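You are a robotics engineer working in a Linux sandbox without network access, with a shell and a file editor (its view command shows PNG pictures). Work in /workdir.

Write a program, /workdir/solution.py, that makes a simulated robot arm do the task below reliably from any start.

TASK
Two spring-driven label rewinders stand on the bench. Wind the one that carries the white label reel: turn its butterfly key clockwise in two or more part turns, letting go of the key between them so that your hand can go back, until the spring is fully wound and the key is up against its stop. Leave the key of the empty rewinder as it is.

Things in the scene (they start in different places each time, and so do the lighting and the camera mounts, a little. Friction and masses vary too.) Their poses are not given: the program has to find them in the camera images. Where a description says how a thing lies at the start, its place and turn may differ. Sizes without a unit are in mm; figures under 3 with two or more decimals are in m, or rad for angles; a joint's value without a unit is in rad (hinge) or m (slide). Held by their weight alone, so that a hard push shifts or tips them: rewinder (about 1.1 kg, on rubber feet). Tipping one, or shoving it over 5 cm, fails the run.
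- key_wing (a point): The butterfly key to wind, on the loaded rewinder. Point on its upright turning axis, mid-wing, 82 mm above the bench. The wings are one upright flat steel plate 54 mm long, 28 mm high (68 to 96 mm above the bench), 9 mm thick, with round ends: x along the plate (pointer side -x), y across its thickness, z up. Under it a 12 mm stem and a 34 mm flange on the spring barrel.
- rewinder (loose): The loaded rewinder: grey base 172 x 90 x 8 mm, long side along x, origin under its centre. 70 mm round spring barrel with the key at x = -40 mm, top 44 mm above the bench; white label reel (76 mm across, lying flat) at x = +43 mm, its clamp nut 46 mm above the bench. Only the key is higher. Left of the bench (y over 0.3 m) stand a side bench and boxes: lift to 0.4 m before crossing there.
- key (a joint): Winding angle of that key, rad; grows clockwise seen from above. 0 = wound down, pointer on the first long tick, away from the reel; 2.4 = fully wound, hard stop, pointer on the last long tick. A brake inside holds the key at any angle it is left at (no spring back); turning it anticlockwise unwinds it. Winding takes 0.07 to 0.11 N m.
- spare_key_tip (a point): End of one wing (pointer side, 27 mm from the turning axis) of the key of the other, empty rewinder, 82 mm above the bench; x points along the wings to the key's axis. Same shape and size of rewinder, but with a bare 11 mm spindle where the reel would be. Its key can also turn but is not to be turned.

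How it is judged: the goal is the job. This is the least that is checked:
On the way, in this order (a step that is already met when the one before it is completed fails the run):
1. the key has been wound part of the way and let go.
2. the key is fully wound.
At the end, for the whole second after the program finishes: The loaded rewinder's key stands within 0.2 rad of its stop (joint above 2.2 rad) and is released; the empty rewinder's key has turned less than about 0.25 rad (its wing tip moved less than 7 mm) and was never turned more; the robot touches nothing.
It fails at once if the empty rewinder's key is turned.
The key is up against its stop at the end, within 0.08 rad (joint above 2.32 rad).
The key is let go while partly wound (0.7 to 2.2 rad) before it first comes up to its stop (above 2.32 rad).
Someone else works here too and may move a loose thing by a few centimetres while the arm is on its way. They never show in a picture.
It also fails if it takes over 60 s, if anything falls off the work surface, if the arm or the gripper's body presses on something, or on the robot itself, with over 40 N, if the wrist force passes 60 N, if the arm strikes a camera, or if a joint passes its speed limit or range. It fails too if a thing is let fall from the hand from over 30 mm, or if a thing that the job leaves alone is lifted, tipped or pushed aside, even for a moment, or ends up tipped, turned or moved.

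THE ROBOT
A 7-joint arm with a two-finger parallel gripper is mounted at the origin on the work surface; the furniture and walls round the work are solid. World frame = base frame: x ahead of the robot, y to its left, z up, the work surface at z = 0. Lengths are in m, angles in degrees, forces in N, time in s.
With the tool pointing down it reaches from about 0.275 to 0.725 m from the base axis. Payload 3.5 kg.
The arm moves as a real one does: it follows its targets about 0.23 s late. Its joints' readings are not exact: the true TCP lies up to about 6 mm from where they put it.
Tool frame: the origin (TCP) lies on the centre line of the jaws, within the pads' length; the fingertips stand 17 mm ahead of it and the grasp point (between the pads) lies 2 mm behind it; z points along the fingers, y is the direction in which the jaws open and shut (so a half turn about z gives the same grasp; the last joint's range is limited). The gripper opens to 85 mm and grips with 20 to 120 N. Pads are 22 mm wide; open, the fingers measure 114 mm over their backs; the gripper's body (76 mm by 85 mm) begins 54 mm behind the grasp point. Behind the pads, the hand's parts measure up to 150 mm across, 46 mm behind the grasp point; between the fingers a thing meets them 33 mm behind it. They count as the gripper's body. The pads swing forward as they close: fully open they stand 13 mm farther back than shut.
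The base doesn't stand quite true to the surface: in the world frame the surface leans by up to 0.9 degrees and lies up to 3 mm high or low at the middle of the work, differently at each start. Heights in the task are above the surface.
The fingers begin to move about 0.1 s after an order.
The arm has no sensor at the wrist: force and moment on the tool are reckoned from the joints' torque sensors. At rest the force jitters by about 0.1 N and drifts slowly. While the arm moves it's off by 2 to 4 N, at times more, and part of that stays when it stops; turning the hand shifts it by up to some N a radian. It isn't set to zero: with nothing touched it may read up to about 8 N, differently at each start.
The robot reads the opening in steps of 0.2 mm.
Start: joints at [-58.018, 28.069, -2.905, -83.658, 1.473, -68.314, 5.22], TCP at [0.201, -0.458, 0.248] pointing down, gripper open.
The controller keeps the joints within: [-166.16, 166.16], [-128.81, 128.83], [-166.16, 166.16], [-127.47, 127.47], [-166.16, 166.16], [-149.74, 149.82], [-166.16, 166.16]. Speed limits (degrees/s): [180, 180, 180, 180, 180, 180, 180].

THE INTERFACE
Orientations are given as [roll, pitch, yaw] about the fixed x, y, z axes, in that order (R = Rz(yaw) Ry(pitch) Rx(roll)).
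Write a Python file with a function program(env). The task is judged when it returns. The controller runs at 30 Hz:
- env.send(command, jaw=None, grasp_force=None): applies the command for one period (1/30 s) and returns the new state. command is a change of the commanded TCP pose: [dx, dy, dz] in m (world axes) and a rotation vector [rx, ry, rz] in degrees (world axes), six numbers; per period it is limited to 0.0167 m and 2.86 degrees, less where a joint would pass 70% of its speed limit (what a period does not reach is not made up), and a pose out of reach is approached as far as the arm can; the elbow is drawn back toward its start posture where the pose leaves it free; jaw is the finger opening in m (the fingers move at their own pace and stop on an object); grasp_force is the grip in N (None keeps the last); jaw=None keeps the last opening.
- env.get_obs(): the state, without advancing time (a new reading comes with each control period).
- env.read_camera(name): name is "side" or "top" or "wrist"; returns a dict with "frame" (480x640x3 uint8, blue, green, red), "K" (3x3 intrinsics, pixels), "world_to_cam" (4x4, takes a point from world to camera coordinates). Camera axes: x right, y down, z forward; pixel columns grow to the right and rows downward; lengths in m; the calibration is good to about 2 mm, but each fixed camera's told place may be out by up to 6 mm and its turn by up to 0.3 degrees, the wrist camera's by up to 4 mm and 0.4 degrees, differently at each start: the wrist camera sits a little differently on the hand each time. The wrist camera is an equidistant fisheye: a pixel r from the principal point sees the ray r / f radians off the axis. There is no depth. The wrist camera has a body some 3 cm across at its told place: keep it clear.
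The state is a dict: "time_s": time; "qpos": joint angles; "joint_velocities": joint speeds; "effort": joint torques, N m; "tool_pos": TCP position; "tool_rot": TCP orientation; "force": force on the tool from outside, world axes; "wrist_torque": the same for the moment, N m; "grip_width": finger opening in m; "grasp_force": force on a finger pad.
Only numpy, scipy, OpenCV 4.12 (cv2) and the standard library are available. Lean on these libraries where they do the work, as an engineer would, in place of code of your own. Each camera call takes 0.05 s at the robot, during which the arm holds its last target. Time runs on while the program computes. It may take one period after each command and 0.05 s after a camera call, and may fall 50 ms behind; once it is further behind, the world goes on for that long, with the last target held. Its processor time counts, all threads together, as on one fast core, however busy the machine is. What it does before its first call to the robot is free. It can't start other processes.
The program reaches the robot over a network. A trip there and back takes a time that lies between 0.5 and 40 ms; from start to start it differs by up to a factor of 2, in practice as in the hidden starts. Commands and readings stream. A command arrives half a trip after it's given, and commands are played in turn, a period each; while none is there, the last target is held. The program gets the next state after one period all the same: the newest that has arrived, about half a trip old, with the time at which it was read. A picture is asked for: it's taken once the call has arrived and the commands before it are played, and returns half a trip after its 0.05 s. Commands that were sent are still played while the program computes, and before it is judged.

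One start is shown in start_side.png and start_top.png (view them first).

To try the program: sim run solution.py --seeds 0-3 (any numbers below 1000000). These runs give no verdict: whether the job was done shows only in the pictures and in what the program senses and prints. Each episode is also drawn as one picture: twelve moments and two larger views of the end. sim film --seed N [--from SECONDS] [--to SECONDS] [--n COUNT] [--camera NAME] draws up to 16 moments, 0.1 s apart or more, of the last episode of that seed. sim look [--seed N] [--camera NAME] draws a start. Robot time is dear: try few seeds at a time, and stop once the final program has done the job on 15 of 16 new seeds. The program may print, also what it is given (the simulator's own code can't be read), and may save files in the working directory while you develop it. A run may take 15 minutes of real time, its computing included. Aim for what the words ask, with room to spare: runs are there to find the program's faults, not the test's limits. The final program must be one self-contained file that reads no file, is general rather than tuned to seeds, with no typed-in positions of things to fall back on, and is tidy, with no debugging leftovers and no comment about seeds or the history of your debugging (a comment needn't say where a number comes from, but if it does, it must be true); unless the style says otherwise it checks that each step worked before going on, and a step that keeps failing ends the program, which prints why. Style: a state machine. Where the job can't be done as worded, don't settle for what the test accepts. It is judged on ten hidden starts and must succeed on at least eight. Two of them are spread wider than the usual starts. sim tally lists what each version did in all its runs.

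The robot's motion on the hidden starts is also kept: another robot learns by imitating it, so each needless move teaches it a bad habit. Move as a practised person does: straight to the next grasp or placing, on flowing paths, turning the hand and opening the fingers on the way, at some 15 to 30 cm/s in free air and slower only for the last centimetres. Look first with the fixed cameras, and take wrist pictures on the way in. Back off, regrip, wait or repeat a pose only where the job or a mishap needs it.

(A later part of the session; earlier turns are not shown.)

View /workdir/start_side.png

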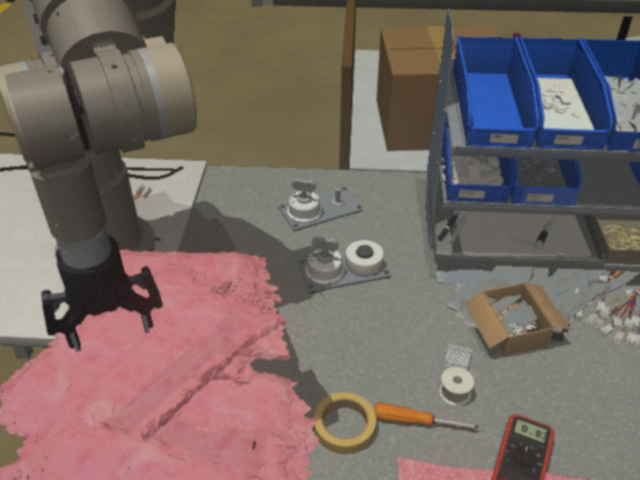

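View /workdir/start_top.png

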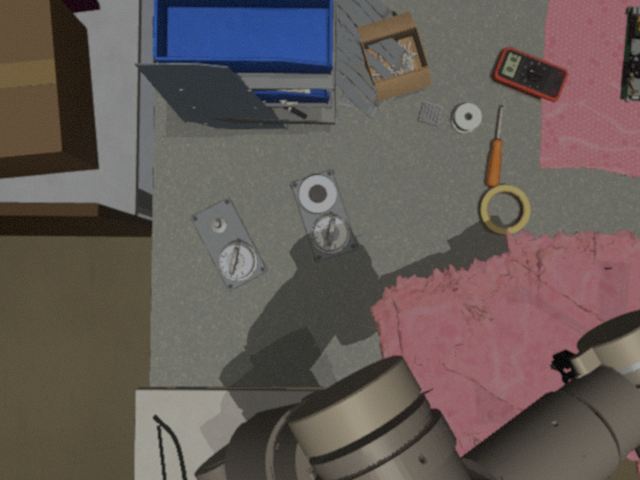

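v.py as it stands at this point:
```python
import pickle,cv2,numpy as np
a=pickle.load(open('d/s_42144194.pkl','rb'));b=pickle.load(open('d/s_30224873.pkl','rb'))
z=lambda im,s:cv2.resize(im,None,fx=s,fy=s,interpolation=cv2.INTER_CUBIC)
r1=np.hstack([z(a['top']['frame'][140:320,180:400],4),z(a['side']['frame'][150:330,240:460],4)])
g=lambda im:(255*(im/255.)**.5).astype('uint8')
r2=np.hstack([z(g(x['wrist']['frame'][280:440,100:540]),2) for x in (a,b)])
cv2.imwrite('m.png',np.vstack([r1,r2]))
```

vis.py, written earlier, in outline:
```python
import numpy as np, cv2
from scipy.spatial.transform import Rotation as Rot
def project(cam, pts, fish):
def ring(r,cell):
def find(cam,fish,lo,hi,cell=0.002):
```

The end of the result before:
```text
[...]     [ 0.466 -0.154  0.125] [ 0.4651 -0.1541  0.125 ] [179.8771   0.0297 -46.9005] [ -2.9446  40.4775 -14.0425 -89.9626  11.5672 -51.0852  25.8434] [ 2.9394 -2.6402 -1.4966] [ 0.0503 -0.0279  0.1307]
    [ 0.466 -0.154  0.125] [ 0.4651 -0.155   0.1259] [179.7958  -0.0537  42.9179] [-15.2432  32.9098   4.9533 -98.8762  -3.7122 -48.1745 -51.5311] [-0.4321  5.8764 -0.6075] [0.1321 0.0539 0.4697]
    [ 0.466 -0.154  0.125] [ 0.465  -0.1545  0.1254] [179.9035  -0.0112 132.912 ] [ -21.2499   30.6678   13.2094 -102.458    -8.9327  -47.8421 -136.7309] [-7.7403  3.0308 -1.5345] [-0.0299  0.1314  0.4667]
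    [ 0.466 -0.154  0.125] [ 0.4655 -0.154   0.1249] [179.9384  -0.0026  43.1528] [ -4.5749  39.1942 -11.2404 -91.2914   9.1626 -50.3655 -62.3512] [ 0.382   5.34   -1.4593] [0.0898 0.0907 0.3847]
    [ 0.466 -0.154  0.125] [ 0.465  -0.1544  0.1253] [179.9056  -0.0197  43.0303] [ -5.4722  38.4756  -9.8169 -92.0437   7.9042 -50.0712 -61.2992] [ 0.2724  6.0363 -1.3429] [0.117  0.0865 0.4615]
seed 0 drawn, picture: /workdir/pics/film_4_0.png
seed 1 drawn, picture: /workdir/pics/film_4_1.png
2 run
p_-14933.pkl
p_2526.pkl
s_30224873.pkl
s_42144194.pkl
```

```bash
cd /workdir; cat > v.py <<'E'
import pickle,cv2,numpy as np
a=pickle.load(open('d/p_2526.pkl','rb'));b=pickle.load(open('d/p_-14933.pkl','rb'))
f=lambda x,i:x['rec'][i][0]['frame']
cv2.imwrite('m.png',np.vstack([np.hstack([f(a,i) for i in (0,1,2)]),np.hstack([f(a,i) for i in (4,7,8)]),np.hstack([f(b,i) for i in (0,1,2)])]))
E
python3 v.py
```

View /workdir/m.png

View /workdir/pics/film_4_0.png

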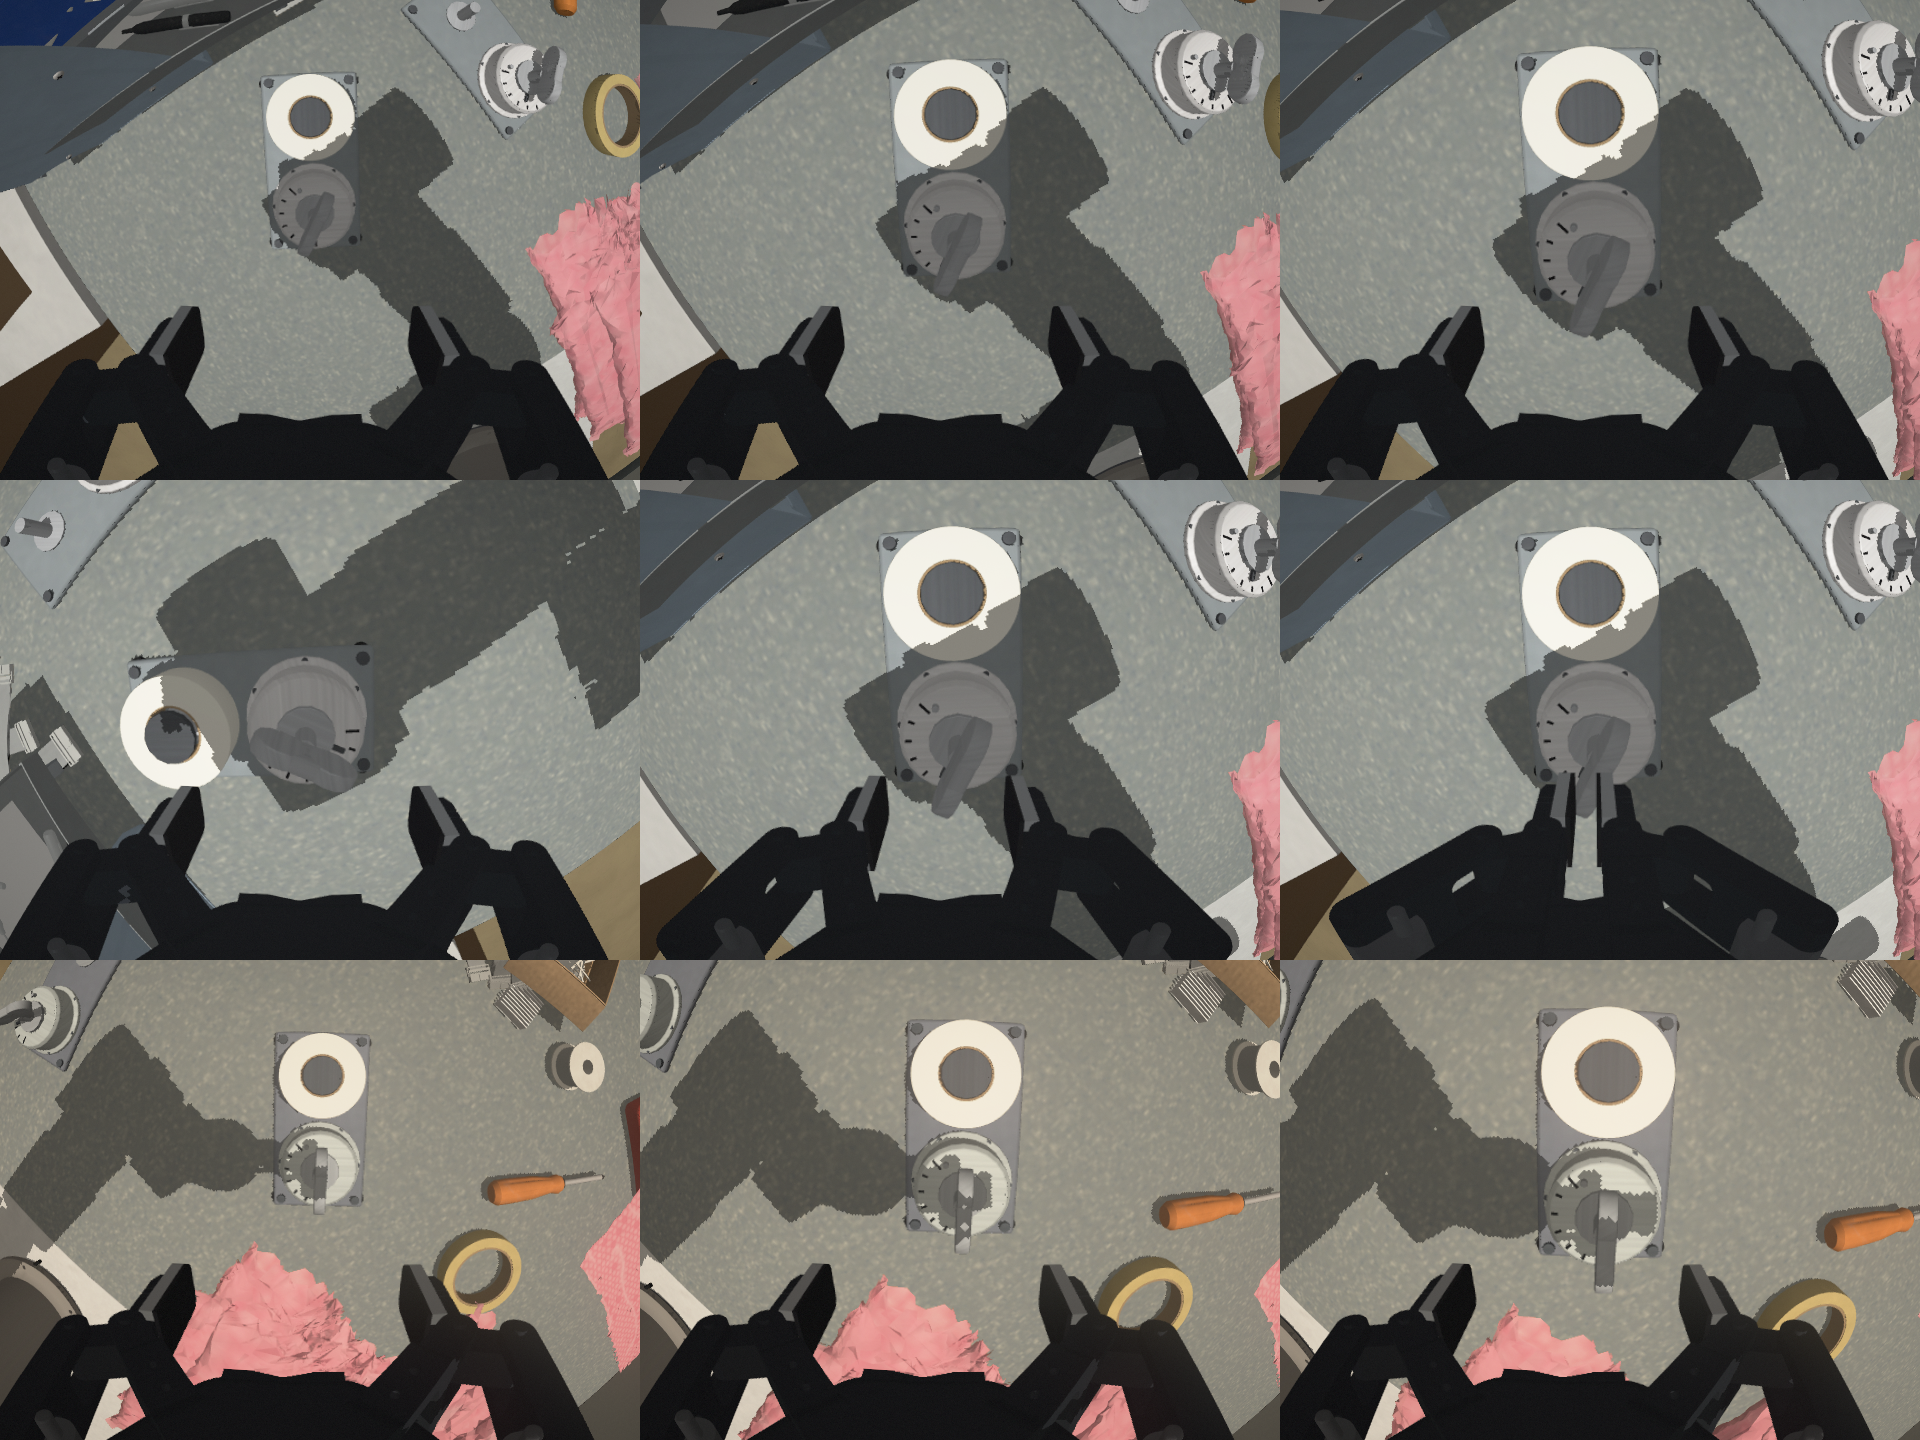

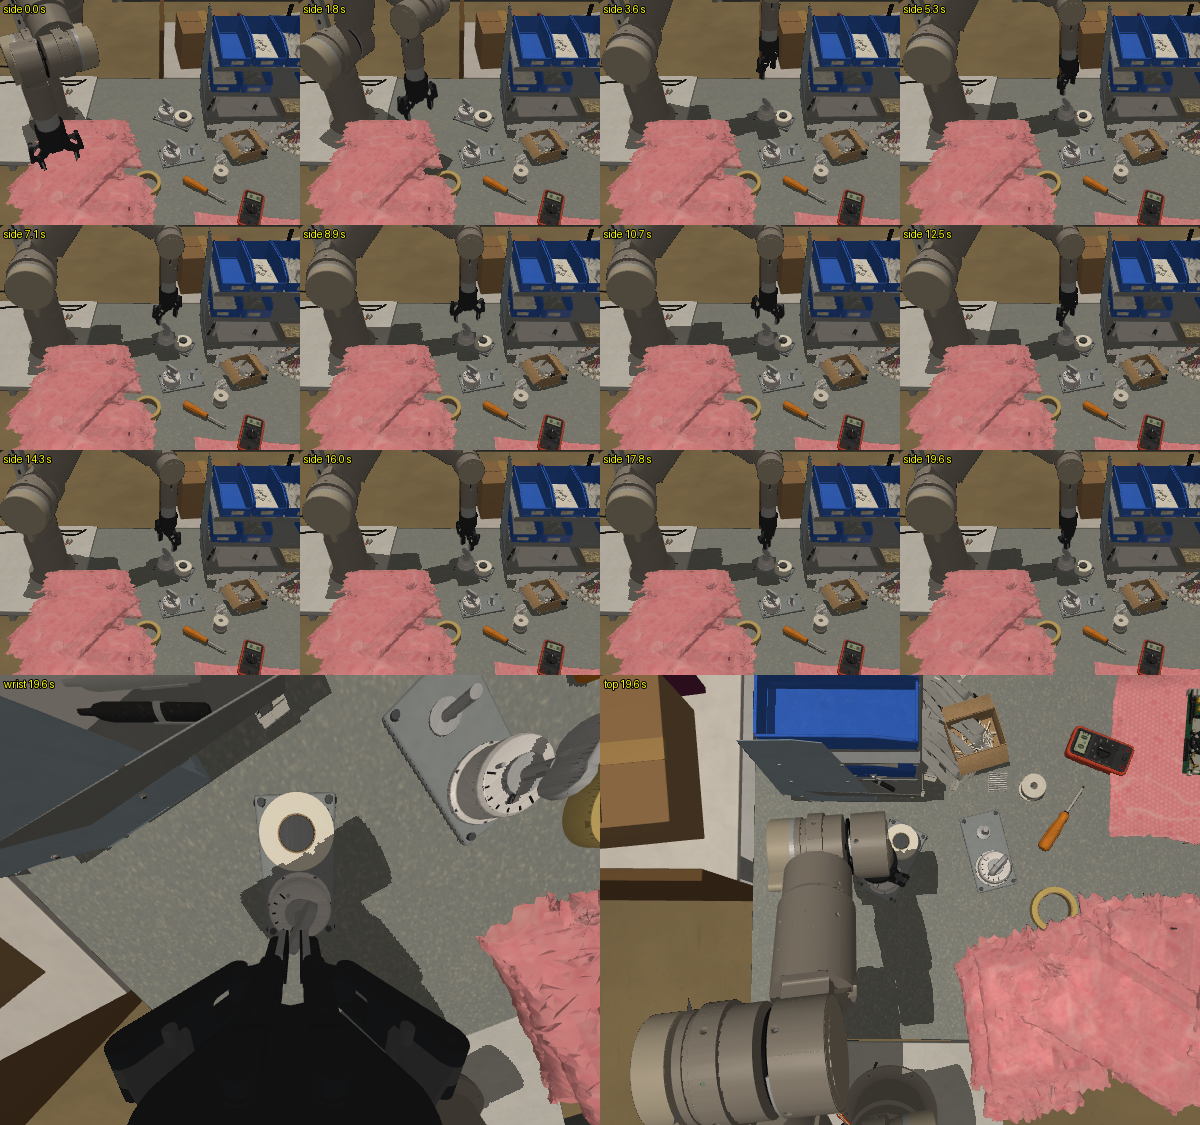

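```bash
cd /workdir; cat > v.py <<'E'
import pickle,cv2,numpy as np
a=pickle.load(open('d/p_2526.pkl','rb'));b=pickle.load(open('d/p_-14933.pkl','rb'))
def f(x,i,c):
    im=x['rec'][i][0]['frame'][c[1]-105:c[1]+105,c[0]-105:c[0]+105]
    im=cv2.resize(im,None,fx=3,fy=3,interpolation=cv2.INTER_CUBIC).astype(float)
    lo,hi=np.percentile(im,[.5,90]);return np.clip((im-lo)/(hi-lo)*230,0,255).astype('uint8')
cv2.imwrite('m.png',np.vstack([np.hstack([f(a,2,(315,245)),f(a,4,(290,240)),f(a,5,(315,125))]),np.hstack([f(b,2,(325,245)),f(b,4,(290,240)),f(b,6,(340,240))])]))
E
python3 v.py
```

View /workdir/m.png

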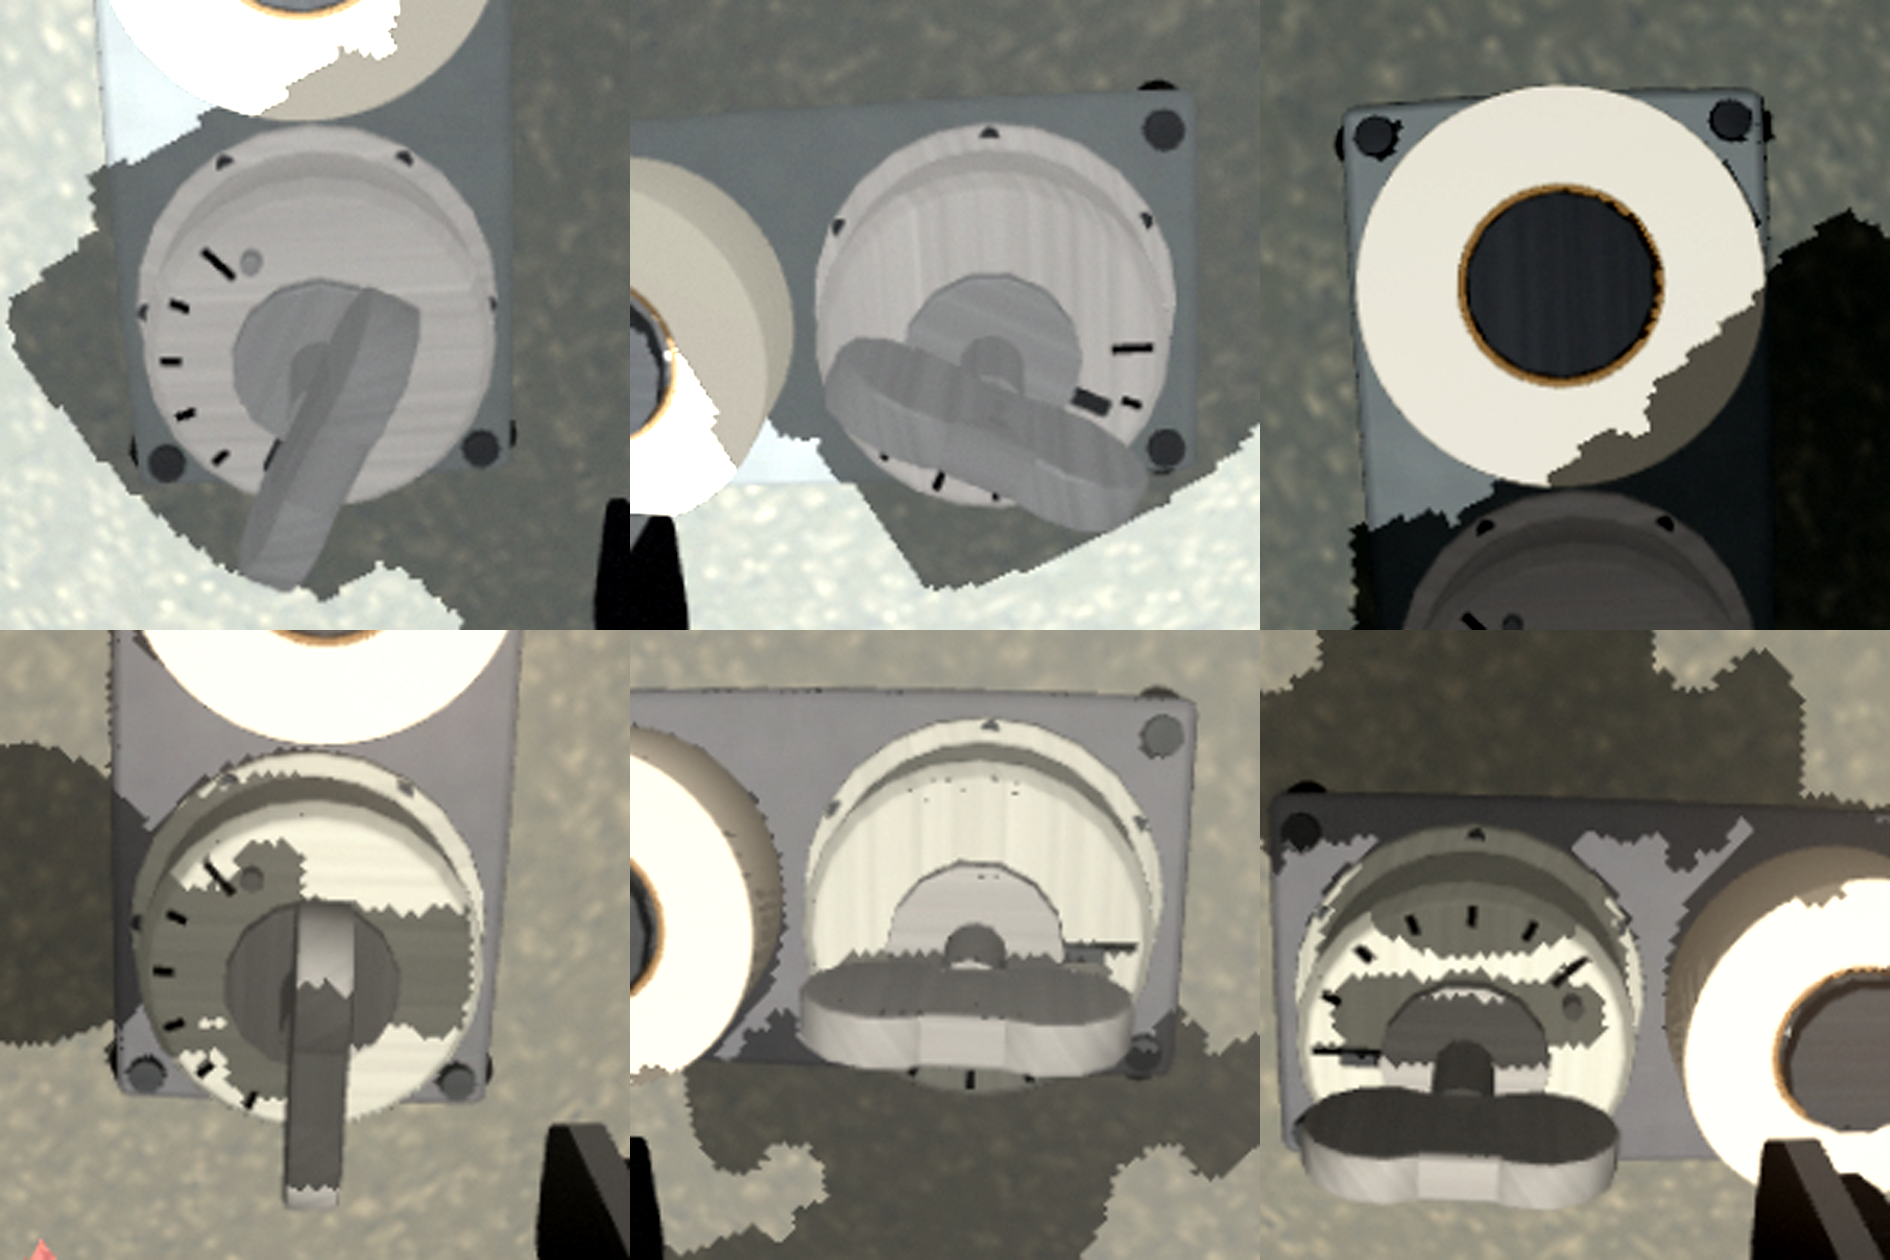

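```bash
cd /workdir; cat > cal.py <<'E'
import pickle,cv2,numpy as np
from vis import *
from scipy.optimize import least_squares
from scipy.ndimage import gaussian_filter1d
np.set_printoptions(precision=2,suppress=True,linewidth=200)
M0=dict(reel_z=39,core_r=19,skirt_r=40.5,skirt_z=11,scr_x=79,scr_y=38,scr_r=4,scr_z=10,t_in=27,t_out=31,l_in=23,l_out=31,t_w=.7,fl_z=46,fl_r=17,base_z=8,reel_r=38)
def circle(x,y,z,r,n,a0=0,a1=2*np.pi):
    a=a0+(np.arange(n)+.5)/n*(a1-a0);N=np.c_[np.cos(a),np.sin(a),0*a]
    return np.array([x,y,z])+r*N,N
def model(m):
    G=[]
    def add(PN,pol):G.append((PN[0],PN[1],np.full(len(PN[0]),pol),np.full(len(PN[0]),len(G))))
    add(circle(83,0,m['reel_z'],m['reel_r'],60),-1)
    add(circle(83,0,m['reel_z'],m['core_r'],30),1)
    add(circle(0,0,m['skirt_z'],m['skirt_r'],60),-1)
    add(circle(0,0,m['fl_z'],m['fl_r'],30),1)
    for sx in(-1,1):
        for sy in(-1,1):add(circle(40+sx*m['scr_x'],sy*m['scr_y'],m['scr_z'],m['scr_r'],10),1)
    for i in range(7):
        a=np.pi-.4*i;u=np.array([np.cos(a),np.sin(a),0]);v=np.array([-u[1],u[0],0])
        r0,r1=(m['l_in'],m['l_out']) if i in(0,6) else (m['t_in'],m['t_out'])
        P=[u*r0,u*r1];N=[-u,u]
        for f in (.3,.7):
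            for s in(-1,1):P.append(u*(r0+f*(r1-r0))+s*v*m['t_w']);N.append(s*v)
        add((np.array(P)+[0,0,44.3],np.array(N)),1)
    P,N,pol,g=[np.concatenate(x) for x in zip(*G)]
    return P/1e3,N,pol,g
def place(p,P):return P@Rot.from_euler('xyz',p[[4,5,3]]).as_matrix().T+p[:3]
def visible(cam,p,P,g):
    C=np.linalg.inv(cam['world_to_cam'])[:3,3];C=(C-p[:3])@Rot.from_euler('xyz',p[[4,5,3]]).as_matrix()
    ok=np.ones(len(P),bool)
    for x,r,z in((0,.035,.044),(.083,.038,.039)):
        Q=P+(C-P)*((z-P[:,2])/(C[2]-P[:,2]))[:,None]
        ok&=(P[:,2]>z-.01)|(np.hypot(Q[:,0]-x,Q[:,1])>r+.002)
    return ok
def edges(cam,p,P,N,pol,L):
    T=np.cross([0,0,1],N)
    uv=project(cam,place(p,P),1);t=project(cam,place(p,P+1e-3*T),1)-uv;o=project(cam,place(p,P+1e-3*N),1)-uv
    n=np.c_[t[:,1],-t[:,0]];n/=np.linalg.norm(n,axis=1)[:,None];n*=np.sign((n*o).sum(1))[:,None]
    s=np.arange(-L-1,L+1.1,.5)
    pr=cv2.remap(cam['g'],(uv[:,None]+s[None,:,None]*n[:,None]).astype('f4'),None,cv2.INTER_LINEAR)
    d=(pr[:,2:]-pr[:,:-2])*pol[:,None];s=s[1:-1]
    k=(d*np.exp(-.5*(s/L)**2))[:,1:-1].argmax(1)+1;i=np.arange(len(k))
    a,b,c=d[i,k-1],d[i,k],d[i,k+1]
    off=s[k]+.5*np.clip(.5*(a-c)/np.minimum(a-2*b+c,-1e-6),-1,1)
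    ok=(b/(pr[i,k+1]+10)>.03)&(b>=a)&(b>=c)
    return uv+off[:,None]*n,n,ok
def fit(cam,p,m,Ls=(8,4,2)):
    P,N,pol,g=model(m)
    for L in Ls:
        e,n,ok=edges(cam,p,P,N,pol,L);ok&=visible(cam,p,P,g)
        f=lambda q:np.r_[((project(cam,place(q,P[ok]),1)-e[ok])*n[ok]).sum(1),q[4:]/.02]
        r=least_squares(f,p,loss='cauchy',f_scale=L/6,x_scale=[1e-3]*3+[.01]*3);p=r.x
    return p,(e,n,ok),r.fun[:-2]
if __name__=='__main__':
    V=[]
    for fn in('p_2526','p_-14933'):
        a=pickle.load(open(f'd/{fn}.pkl','rb'));c,k,*_=find(a['top'],0,(.2,-.35),(.8,.4))
        for cam,o in a['rec']:
            cam['g']=cv2.GaussianBlur(cv2.cvtColor(cam['frame'],cv2.COLOR_BGR2GRAY).astype('f4'),(0,0),.7)
            c2,k2,*s=find(cam,1,k-.15,k+.18)
            V.append([cam,o,np.r_[k2,0,np.arctan2(*(c2-k2)[::-1]),0,0]])
    m=dict(M0);keys=[k for k in m if k not in('reel_r','base_z')]
    for it in range(5):
        E=[]
        for v in V:
            v[2],e,r=fit(v[0],v[2],m,(8,4,2) if it<3 else (2,));E.append(e)
            if it==4:print(v[2][:3]*1e3,np.degrees(v[2][3:]),len(r),(abs(r)<.7).sum(),np.median(abs(r)).round(2))
        def f(x):
            P=model({**m,**dict(zip(keys,x))})[0];q=x[len(keys):].reshape(-1,6)
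            return np.concatenate([np.r_[((project(v[0],place(p,P[ok]),1)-e[ok])*n[ok]).sum(1),p[4:]/.02] for v,p,(e,n,ok) in zip(V,q,E)])
        r=least_squares(f,np.r_[[m[k] for k in keys],np.concatenate([v[2] for v in V])],loss='cauchy',f_scale=.4,x_scale='jac',max_nfev=15)
        m.update(zip(keys,r.x));
        for v,p in zip(V,r.x[len(keys):].reshape(-1,6)):v[2]=p
        print({k:round(float(x),2) for k,x in m.items()})
    pickle.dump((m,V),open('d/cal.pkl','wb'))
    ims=[]
    for i in(2,4,6,11,13,15):
        cam,o,p=V[i];im=cv2.resize(cam['frame'],None,fx=2,fy=2);P,N,pol,g=model(m)
        for u in project(cam,place(p,P),1):cv2.circle(im,(int(u[0]*2+1),int(u[1]*2+1)),1,(0,0,255),-1)
        c=project(cam,place(p,np.array([[.04,0,.04]])),1)[0].astype(int)*2
        ims.append(cv2.getRectSubPix(im,(620,620),(float(c[0]),float(c[1]))))
    cv2.imwrite('m.png',np.vstack([np.hstack(ims[:3]),np.hstack(ims[3:])]))
E
python3 cal.py
```

View /workdir/m.png

```text
{'reel_z': 36.97, 'core_r': 19.0, 'skirt_r': 39.69, 'skirt_z': 10.97, 'scr_x': 78.03, 'scr_y': 37.0, 'scr_r': 4.5, 'scr_z': 10.59, 't_in': 26.92, 't_out': 30.83, 'l_in': 22.91, 'l_out': 30.9, 't_w': 0.87, 'fl_z': 47.43, 'fl_r': 17.11, 'base_z': 8.0, 'reel_r': 38.0}
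{'reel_z': 36.85, 'core_r': 19.0, 'skirt_r': 39.64, 'skirt_z': 11.56, 'scr_x': 78.0, 'scr_y': 36.96, 'scr_r': 4.62, 'scr_z': 10.04, 't_in': 26.92, 't_out': 30.83, 'l_in': 22.91, 'l_out': 30.91, 't_w': 0.89, 'fl_z': 47.66, 'fl_r': 17.14, 'base_z': 8.0, 'reel_r': 38.0}
{'reel_z': 36.83, 'core_r': 18.99, 'skirt_r': 39.62, 'skirt_z': 11.66, 'scr_x': 78.06, 'scr_y': 37.02, 'scr_r': 4.64, 'scr_z': 9.69, 't_in': 26.93, 't_out': 30.84, 'l_in': 22.95, 'l_out': 30.93, 't_w': 0.89, 'fl_z': 47.66, 'fl_r': 17.13, 'base_z': 8.0, 'reel_r': 38.0}
{'reel_z': 36.84, 'core_r': 19.0, 'skirt_r': 39.62, 'skirt_z': 11.92, 'scr_x': 78.14, 'scr_y': 37.05, 'scr_r': 4.65, 'scr_z': 9.38, 't_in': 26.92, 't_out': 30.84, 'l_in': 22.96, 'l_out': 30.93, 't_w': 0.89, 'fl_z': 47.67, 'fl_r': 17.14, 'base_z': 8.0, 'reel_r': 38.0}
[521.48  16.09   5.33] [-26.69   0.82   0.13] 190 184 0.15
[521.24  15.5    5.81] [-26.67   1.     0.19] 185 179 0.13
[520.95  14.99   6.13] [-26.63   0.87   0.24] 174 168 0.1
[522.04  16.22   6.48] [-26.21   0.78  -0.04] 167 159 0.12
[523.6   16.51   7.35] [-26.16   0.69  -0.34] 136 121 0.23
[520.97  15.12   5.89] [-26.69   0.95   0.1 ] 167 161 0.12
[522.9   12.43   6.71] [-26.89   0.05   0.06] 151 128 0.3
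[521.11  14.96   6.11] [-26.63   0.91   0.17] 177 169 0.11
[521.13  14.97   6.09] [-26.65   0.87   0.12] 174 168 0.11
[ 470.33 -161.64    1.85] [41.34  0.34  0.97] 179 176 0.12
[ 470.35 -161.75    2.27] [41.38  0.29  0.82] 187 180 0.14
[ 470.3  -161.82    2.5 ] [41.32  0.17  0.78] 179 174 0.12
[ 471.82 -159.91    2.78] [41.7   0.53  0.86] 161 153 0.15
[ 474.48 -159.59    3.04] [41.7   0.32  0.11] 139 119 0.25
[ 470.24 -161.83    2.59] [41.33  0.16  0.9 ] 171 168 0.1
[478.82 -50.75   1.32] [-46.33  -0.35  -0.05] 73 65 0.12
[ 470.36 -161.93    2.34] [41.34  0.22  0.68] 178 176 0.12
[ 470.37 -161.94    2.44] [41.35  0.2   0.75] 177 168 0.13
{'reel_z': 36.83, 'core_r': 19.0, 'skirt_r': 39.62, 'skirt_z': 11.76, 'scr_x': 78.16, 'scr_y': 37.08, 'scr_r': 4.66, 'scr_z': 9.26, 't_in': 26.92, 't_out': 30.84, 'l_in': 22.95, 'l_out': 30.94, 't_w': 0.89, 'fl_z': 47.66, 'fl_r': 17.13, 'base_z': 8.0, 'reel_r': 38.0}
```

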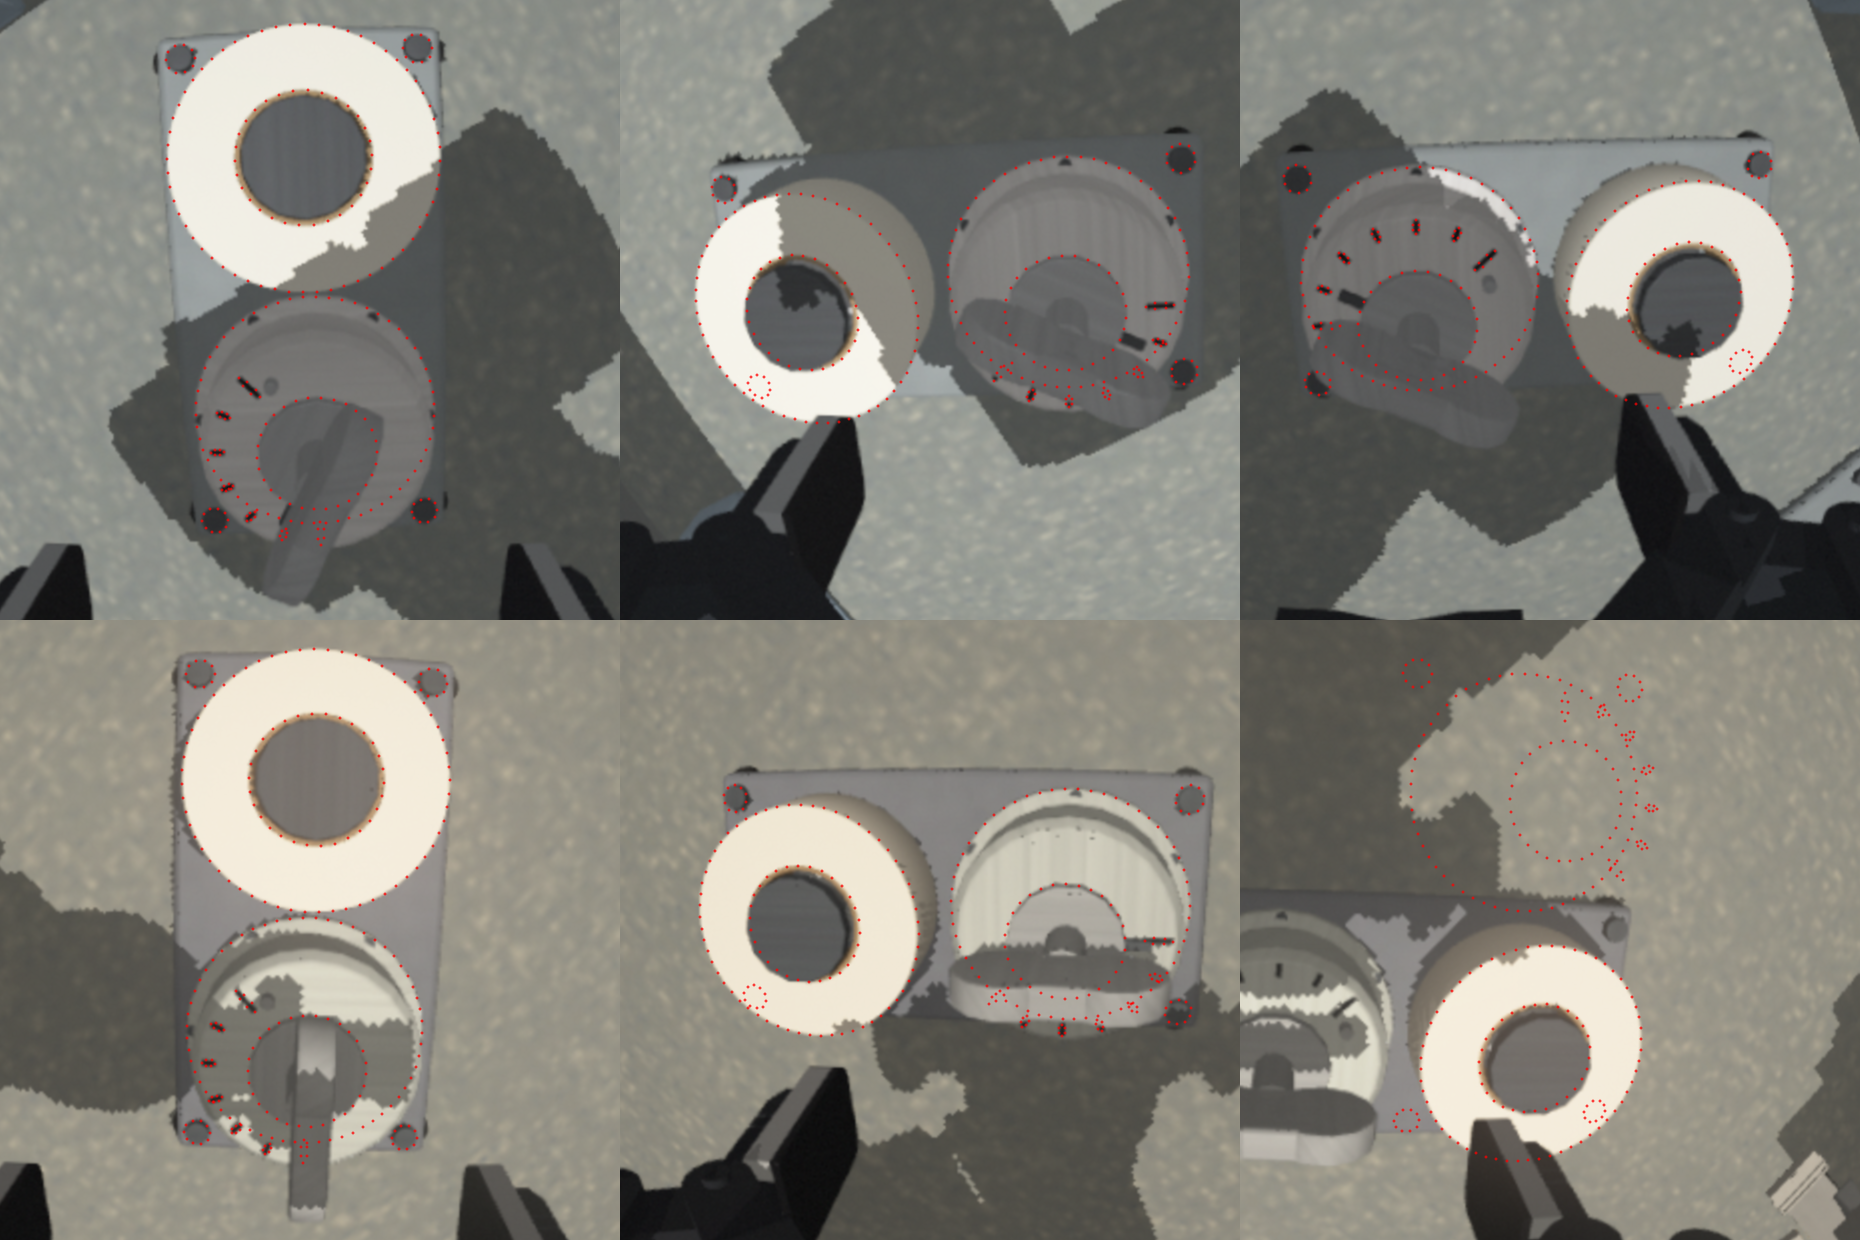

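```bash
cd /workdir; cat > he.py <<'E'
from cal import *
m,V=pickle.load(open('d/cal.pkl','rb'))
V[15][2]=fit(V[15][0],V[14][2]+[0,-.003,0,0,0,0],m,(12,8,4,2))[0]
def H(p,e):
    T=np.eye(4);T[:3,:3]=Rot.from_euler('xyz',e,degrees=True).as_matrix();T[:3,3]=p;return T
P,N,pol,g=model(m);ims=[];out=[]
for fn,W in(('p_2526',V[:9]),('p_-14933',V[9:])):
    a=pickle.load(open(f'd/{fn}.pkl','rb'))
    Ts=[H(o['tool_pos'],o['tool_rot']) for c,o,p in W]
    X=[np.linalg.inv(T)@np.linalg.inv(c['world_to_cam']) for T,(c,o,p) in zip(Ts,W)]
    X=np.mean(X,0);print(X[:3,3]*1e3,Rot.from_matrix(X[:3,:3]).as_euler('xyz',degrees=True));np.set_printoptions(precision=5);print(X);np.set_printoptions(precision=2)
    E=[fit(c,p,m,(2,))[1] for c,o,p in W]
    def f(x):
        D=H(x[:3],x[3:6]);r=[[x[2]*1e3]]
        for (c,o,p),(e,n,ok) in zip(W,E):
            cc=dict(K=c['K'],world_to_cam=np.linalg.inv(X)@np.linalg.inv(D)@X@c['world_to_cam'])
            r.append(((project(cc,place(x[6:],P[ok]),1)-e[ok])*n[ok]).sum(1))
        return np.concatenate(r)
    r=least_squares(f,np.r_[np.zeros(6),W[2][2]],loss='cauchy',f_scale=.5,x_scale='jac');x=r.x
    print('D',x[:3]*1e3,x[3:6],x[6:9]*1e3,np.degrees(x[9:]),np.median(abs(r.fun)))
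    Xt=H(x[:3],x[3:6])@X;out.append(Xt)
    for fr,w,z in((a['w0'],42.66,4),(W[8][0],W[8][1]['grip_width']*500,17)):
        S=6;im=(255*(fr['frame'][280:400,160:470]/255)**.5).astype('u1');im=cv2.resize(im,None,fx=S,fy=S,interpolation=cv2.INTER_CUBIC)
        for s in(-1,1):
            Q=np.array([[11,s*(w+7),z],[11,s*w,z],[-11,s*w,z],[-11,s*w,z-37.5],[11,s*w,z-37.5],[11,s*w,z]])/1e3
            u=(project(dict(K=fr['K'],world_to_cam=np.linalg.inv(Xt)),Q,1)-[160,280]+.5)*S
            cv2.polylines(im,[u.astype('i4')],False,(0,0,255),1)
        ims.append(im[:520])
pickle.dump((X,out),open('d/he.pkl','wb'))
cv2.imwrite('m.png',np.vstack(ims[:3]))
for o,p in a['log'][:140:5]:print(round(o['time_s'],2),(o['tool_pos']-p)*1e3,o['force'],o['wrist_torque'])
E
python3 he.py
```

View /workdir/m.png

```text
[  77.25    5.96 -125.44] [-17.5    0.01  89.98]
[[ 0.0004  -0.9537  -0.30077  0.07725]
 [ 1.       0.00035  0.00022  0.00596]
 [-0.0001  -0.30077  0.9537  -0.12544]
 [ 0.       0.       0.       1.     ]]
D [ 2.02 -1.75  0.04] [-0.58  0.11  1.83] [523.18  14.47   6.02] [-28.47   0.31  -0.11] 0.20908694656203503
[  77.21    5.96 -125.34] [-17.52   0.01  89.98]
[[ 0.00042 -0.95362 -0.30101  0.07721]
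 [ 1.       0.00034  0.0003   0.00596]
 [-0.00019 -0.30101  0.95362 -0.12534]
 [ 0.       0.       0.       1.     ]]
D [1.99 2.51 0.03] [-0.07 -0.05  1.01] [ 473.5  -162.57    2.35] [40.37  0.15  0.61] 0.23429167133093032
0.28 [-0.12 -0.17  0.05] [-0.11 -4.49 -1.6 ] [ 0.    0.03 -0.06]
0.45 [-3.86 -4.47  0.2 ] [-0.1  -4.32 -1.42] [ 0.01  0.03 -0.06]
0.62 [-11.09 -13.36   1.39] [ 0.56 -5.55 -1.74] [ 0.01  0.01 -0.01]
0.78 [-18.14 -20.3    1.03] [-0.79 -3.69 -2.26] [ 0.07  0.06 -0.1 ]
0.95 [-23.69 -26.85   1.22] [-0.73 -2.29 -1.38] [ 0.05  0.06 -0.09]
1.12 [-28.42 -32.4    1.41] [ 1.52 -3.64 -2.19] [0.06 0.04 0.03]
1.28 [-32.19 -36.94   1.7 ] [ 1.25 -2.97 -0.98] [-0.01  0.01 -0.02]
1.45 [-34.94 -40.23   1.93] [ 1.5  -2.52 -1.91] [ 0.05  0.07 -0.02]
1.62 [-36.65 -42.3    2.11] [ 2.37 -0.54 -1.56] [0.06 0.05 0.11]
1.78 [-37.35 -43.14   2.23] [ 1.47 -0.74 -1.81] [0.07 0.07 0.03]
1.95 [-37.02 -42.74   2.28] [ 2.48  0.53 -1.12] [0.05 0.03 0.13]
2.12 [-35.67 -41.1    2.27] [ 2.09 -0.18 -1.8 ] [0.05 0.09 0.03]
2.28 [-33.25 -38.21   2.27] [ 0.81  2.55 -1.74] [0.09 0.12 0.21]
2.45 [-30.4  -33.78   2.5 ] [ 1.51  3.42 -2.13] [0.1  0.13 0.27]
2.62 [-25.78 -28.43   2.38] [ 1.74  3.86 -2.32] [0.07 0.15 0.28]
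2.78 [-20.2  -21.76   2.13] [-0.01  4.99 -2.07] [0.1  0.17 0.39]
2.95 [-13.49 -13.91   1.84] [-1.24  4.38 -1.14] [0.11 0.12 0.36]
3.12 [-5.64 -5.34  0.77] [ 0.23  4.96 -1.57] [0.08 0.09 0.36]
3.28 [-2.06 -2.05  0.43] [ 0.05  4.66 -1.49] [0.06 0.1  0.34]
3.45 [-1.41 -1.12  0.34] [-0.67  5.08 -1.14] [0.09 0.09 0.4 ]
3.71 [-1.09 -0.58  2.05] [-0.01  5.42 -1.89] [0.09 0.12 0.4 ]
3.88 [-1.37 -0.35 17.83] [-0.36  5.72 -1.19] [0.1  0.14 0.42]
4.04 [ 0.84 -0.86 33.9 ] [-0.18  6.09 -0.56] [0.11 0.08 0.46]
4.21 [-0.59 -0.39 33.71] [ 0.36  4.59 -1.9 ] [0.05 0.13 0.34]
4.38 [-0.87 -0.23 18.24] [-1.05  5.56 -2.05] [0.08 0.16 0.45]
4.54 [-1.41 -0.11  4.45] [-0.09  4.39 -2.41] [0.05 0.14 0.31]
4.71 [-1.16 -0.28  1.47] [-0.18  4.81 -1.34] [0.09 0.1  0.38]
4.97 [-1.48 -0.25  0.7 ] [ 0.22  4.51 -0.73] [0.1  0.04 0.33]
```

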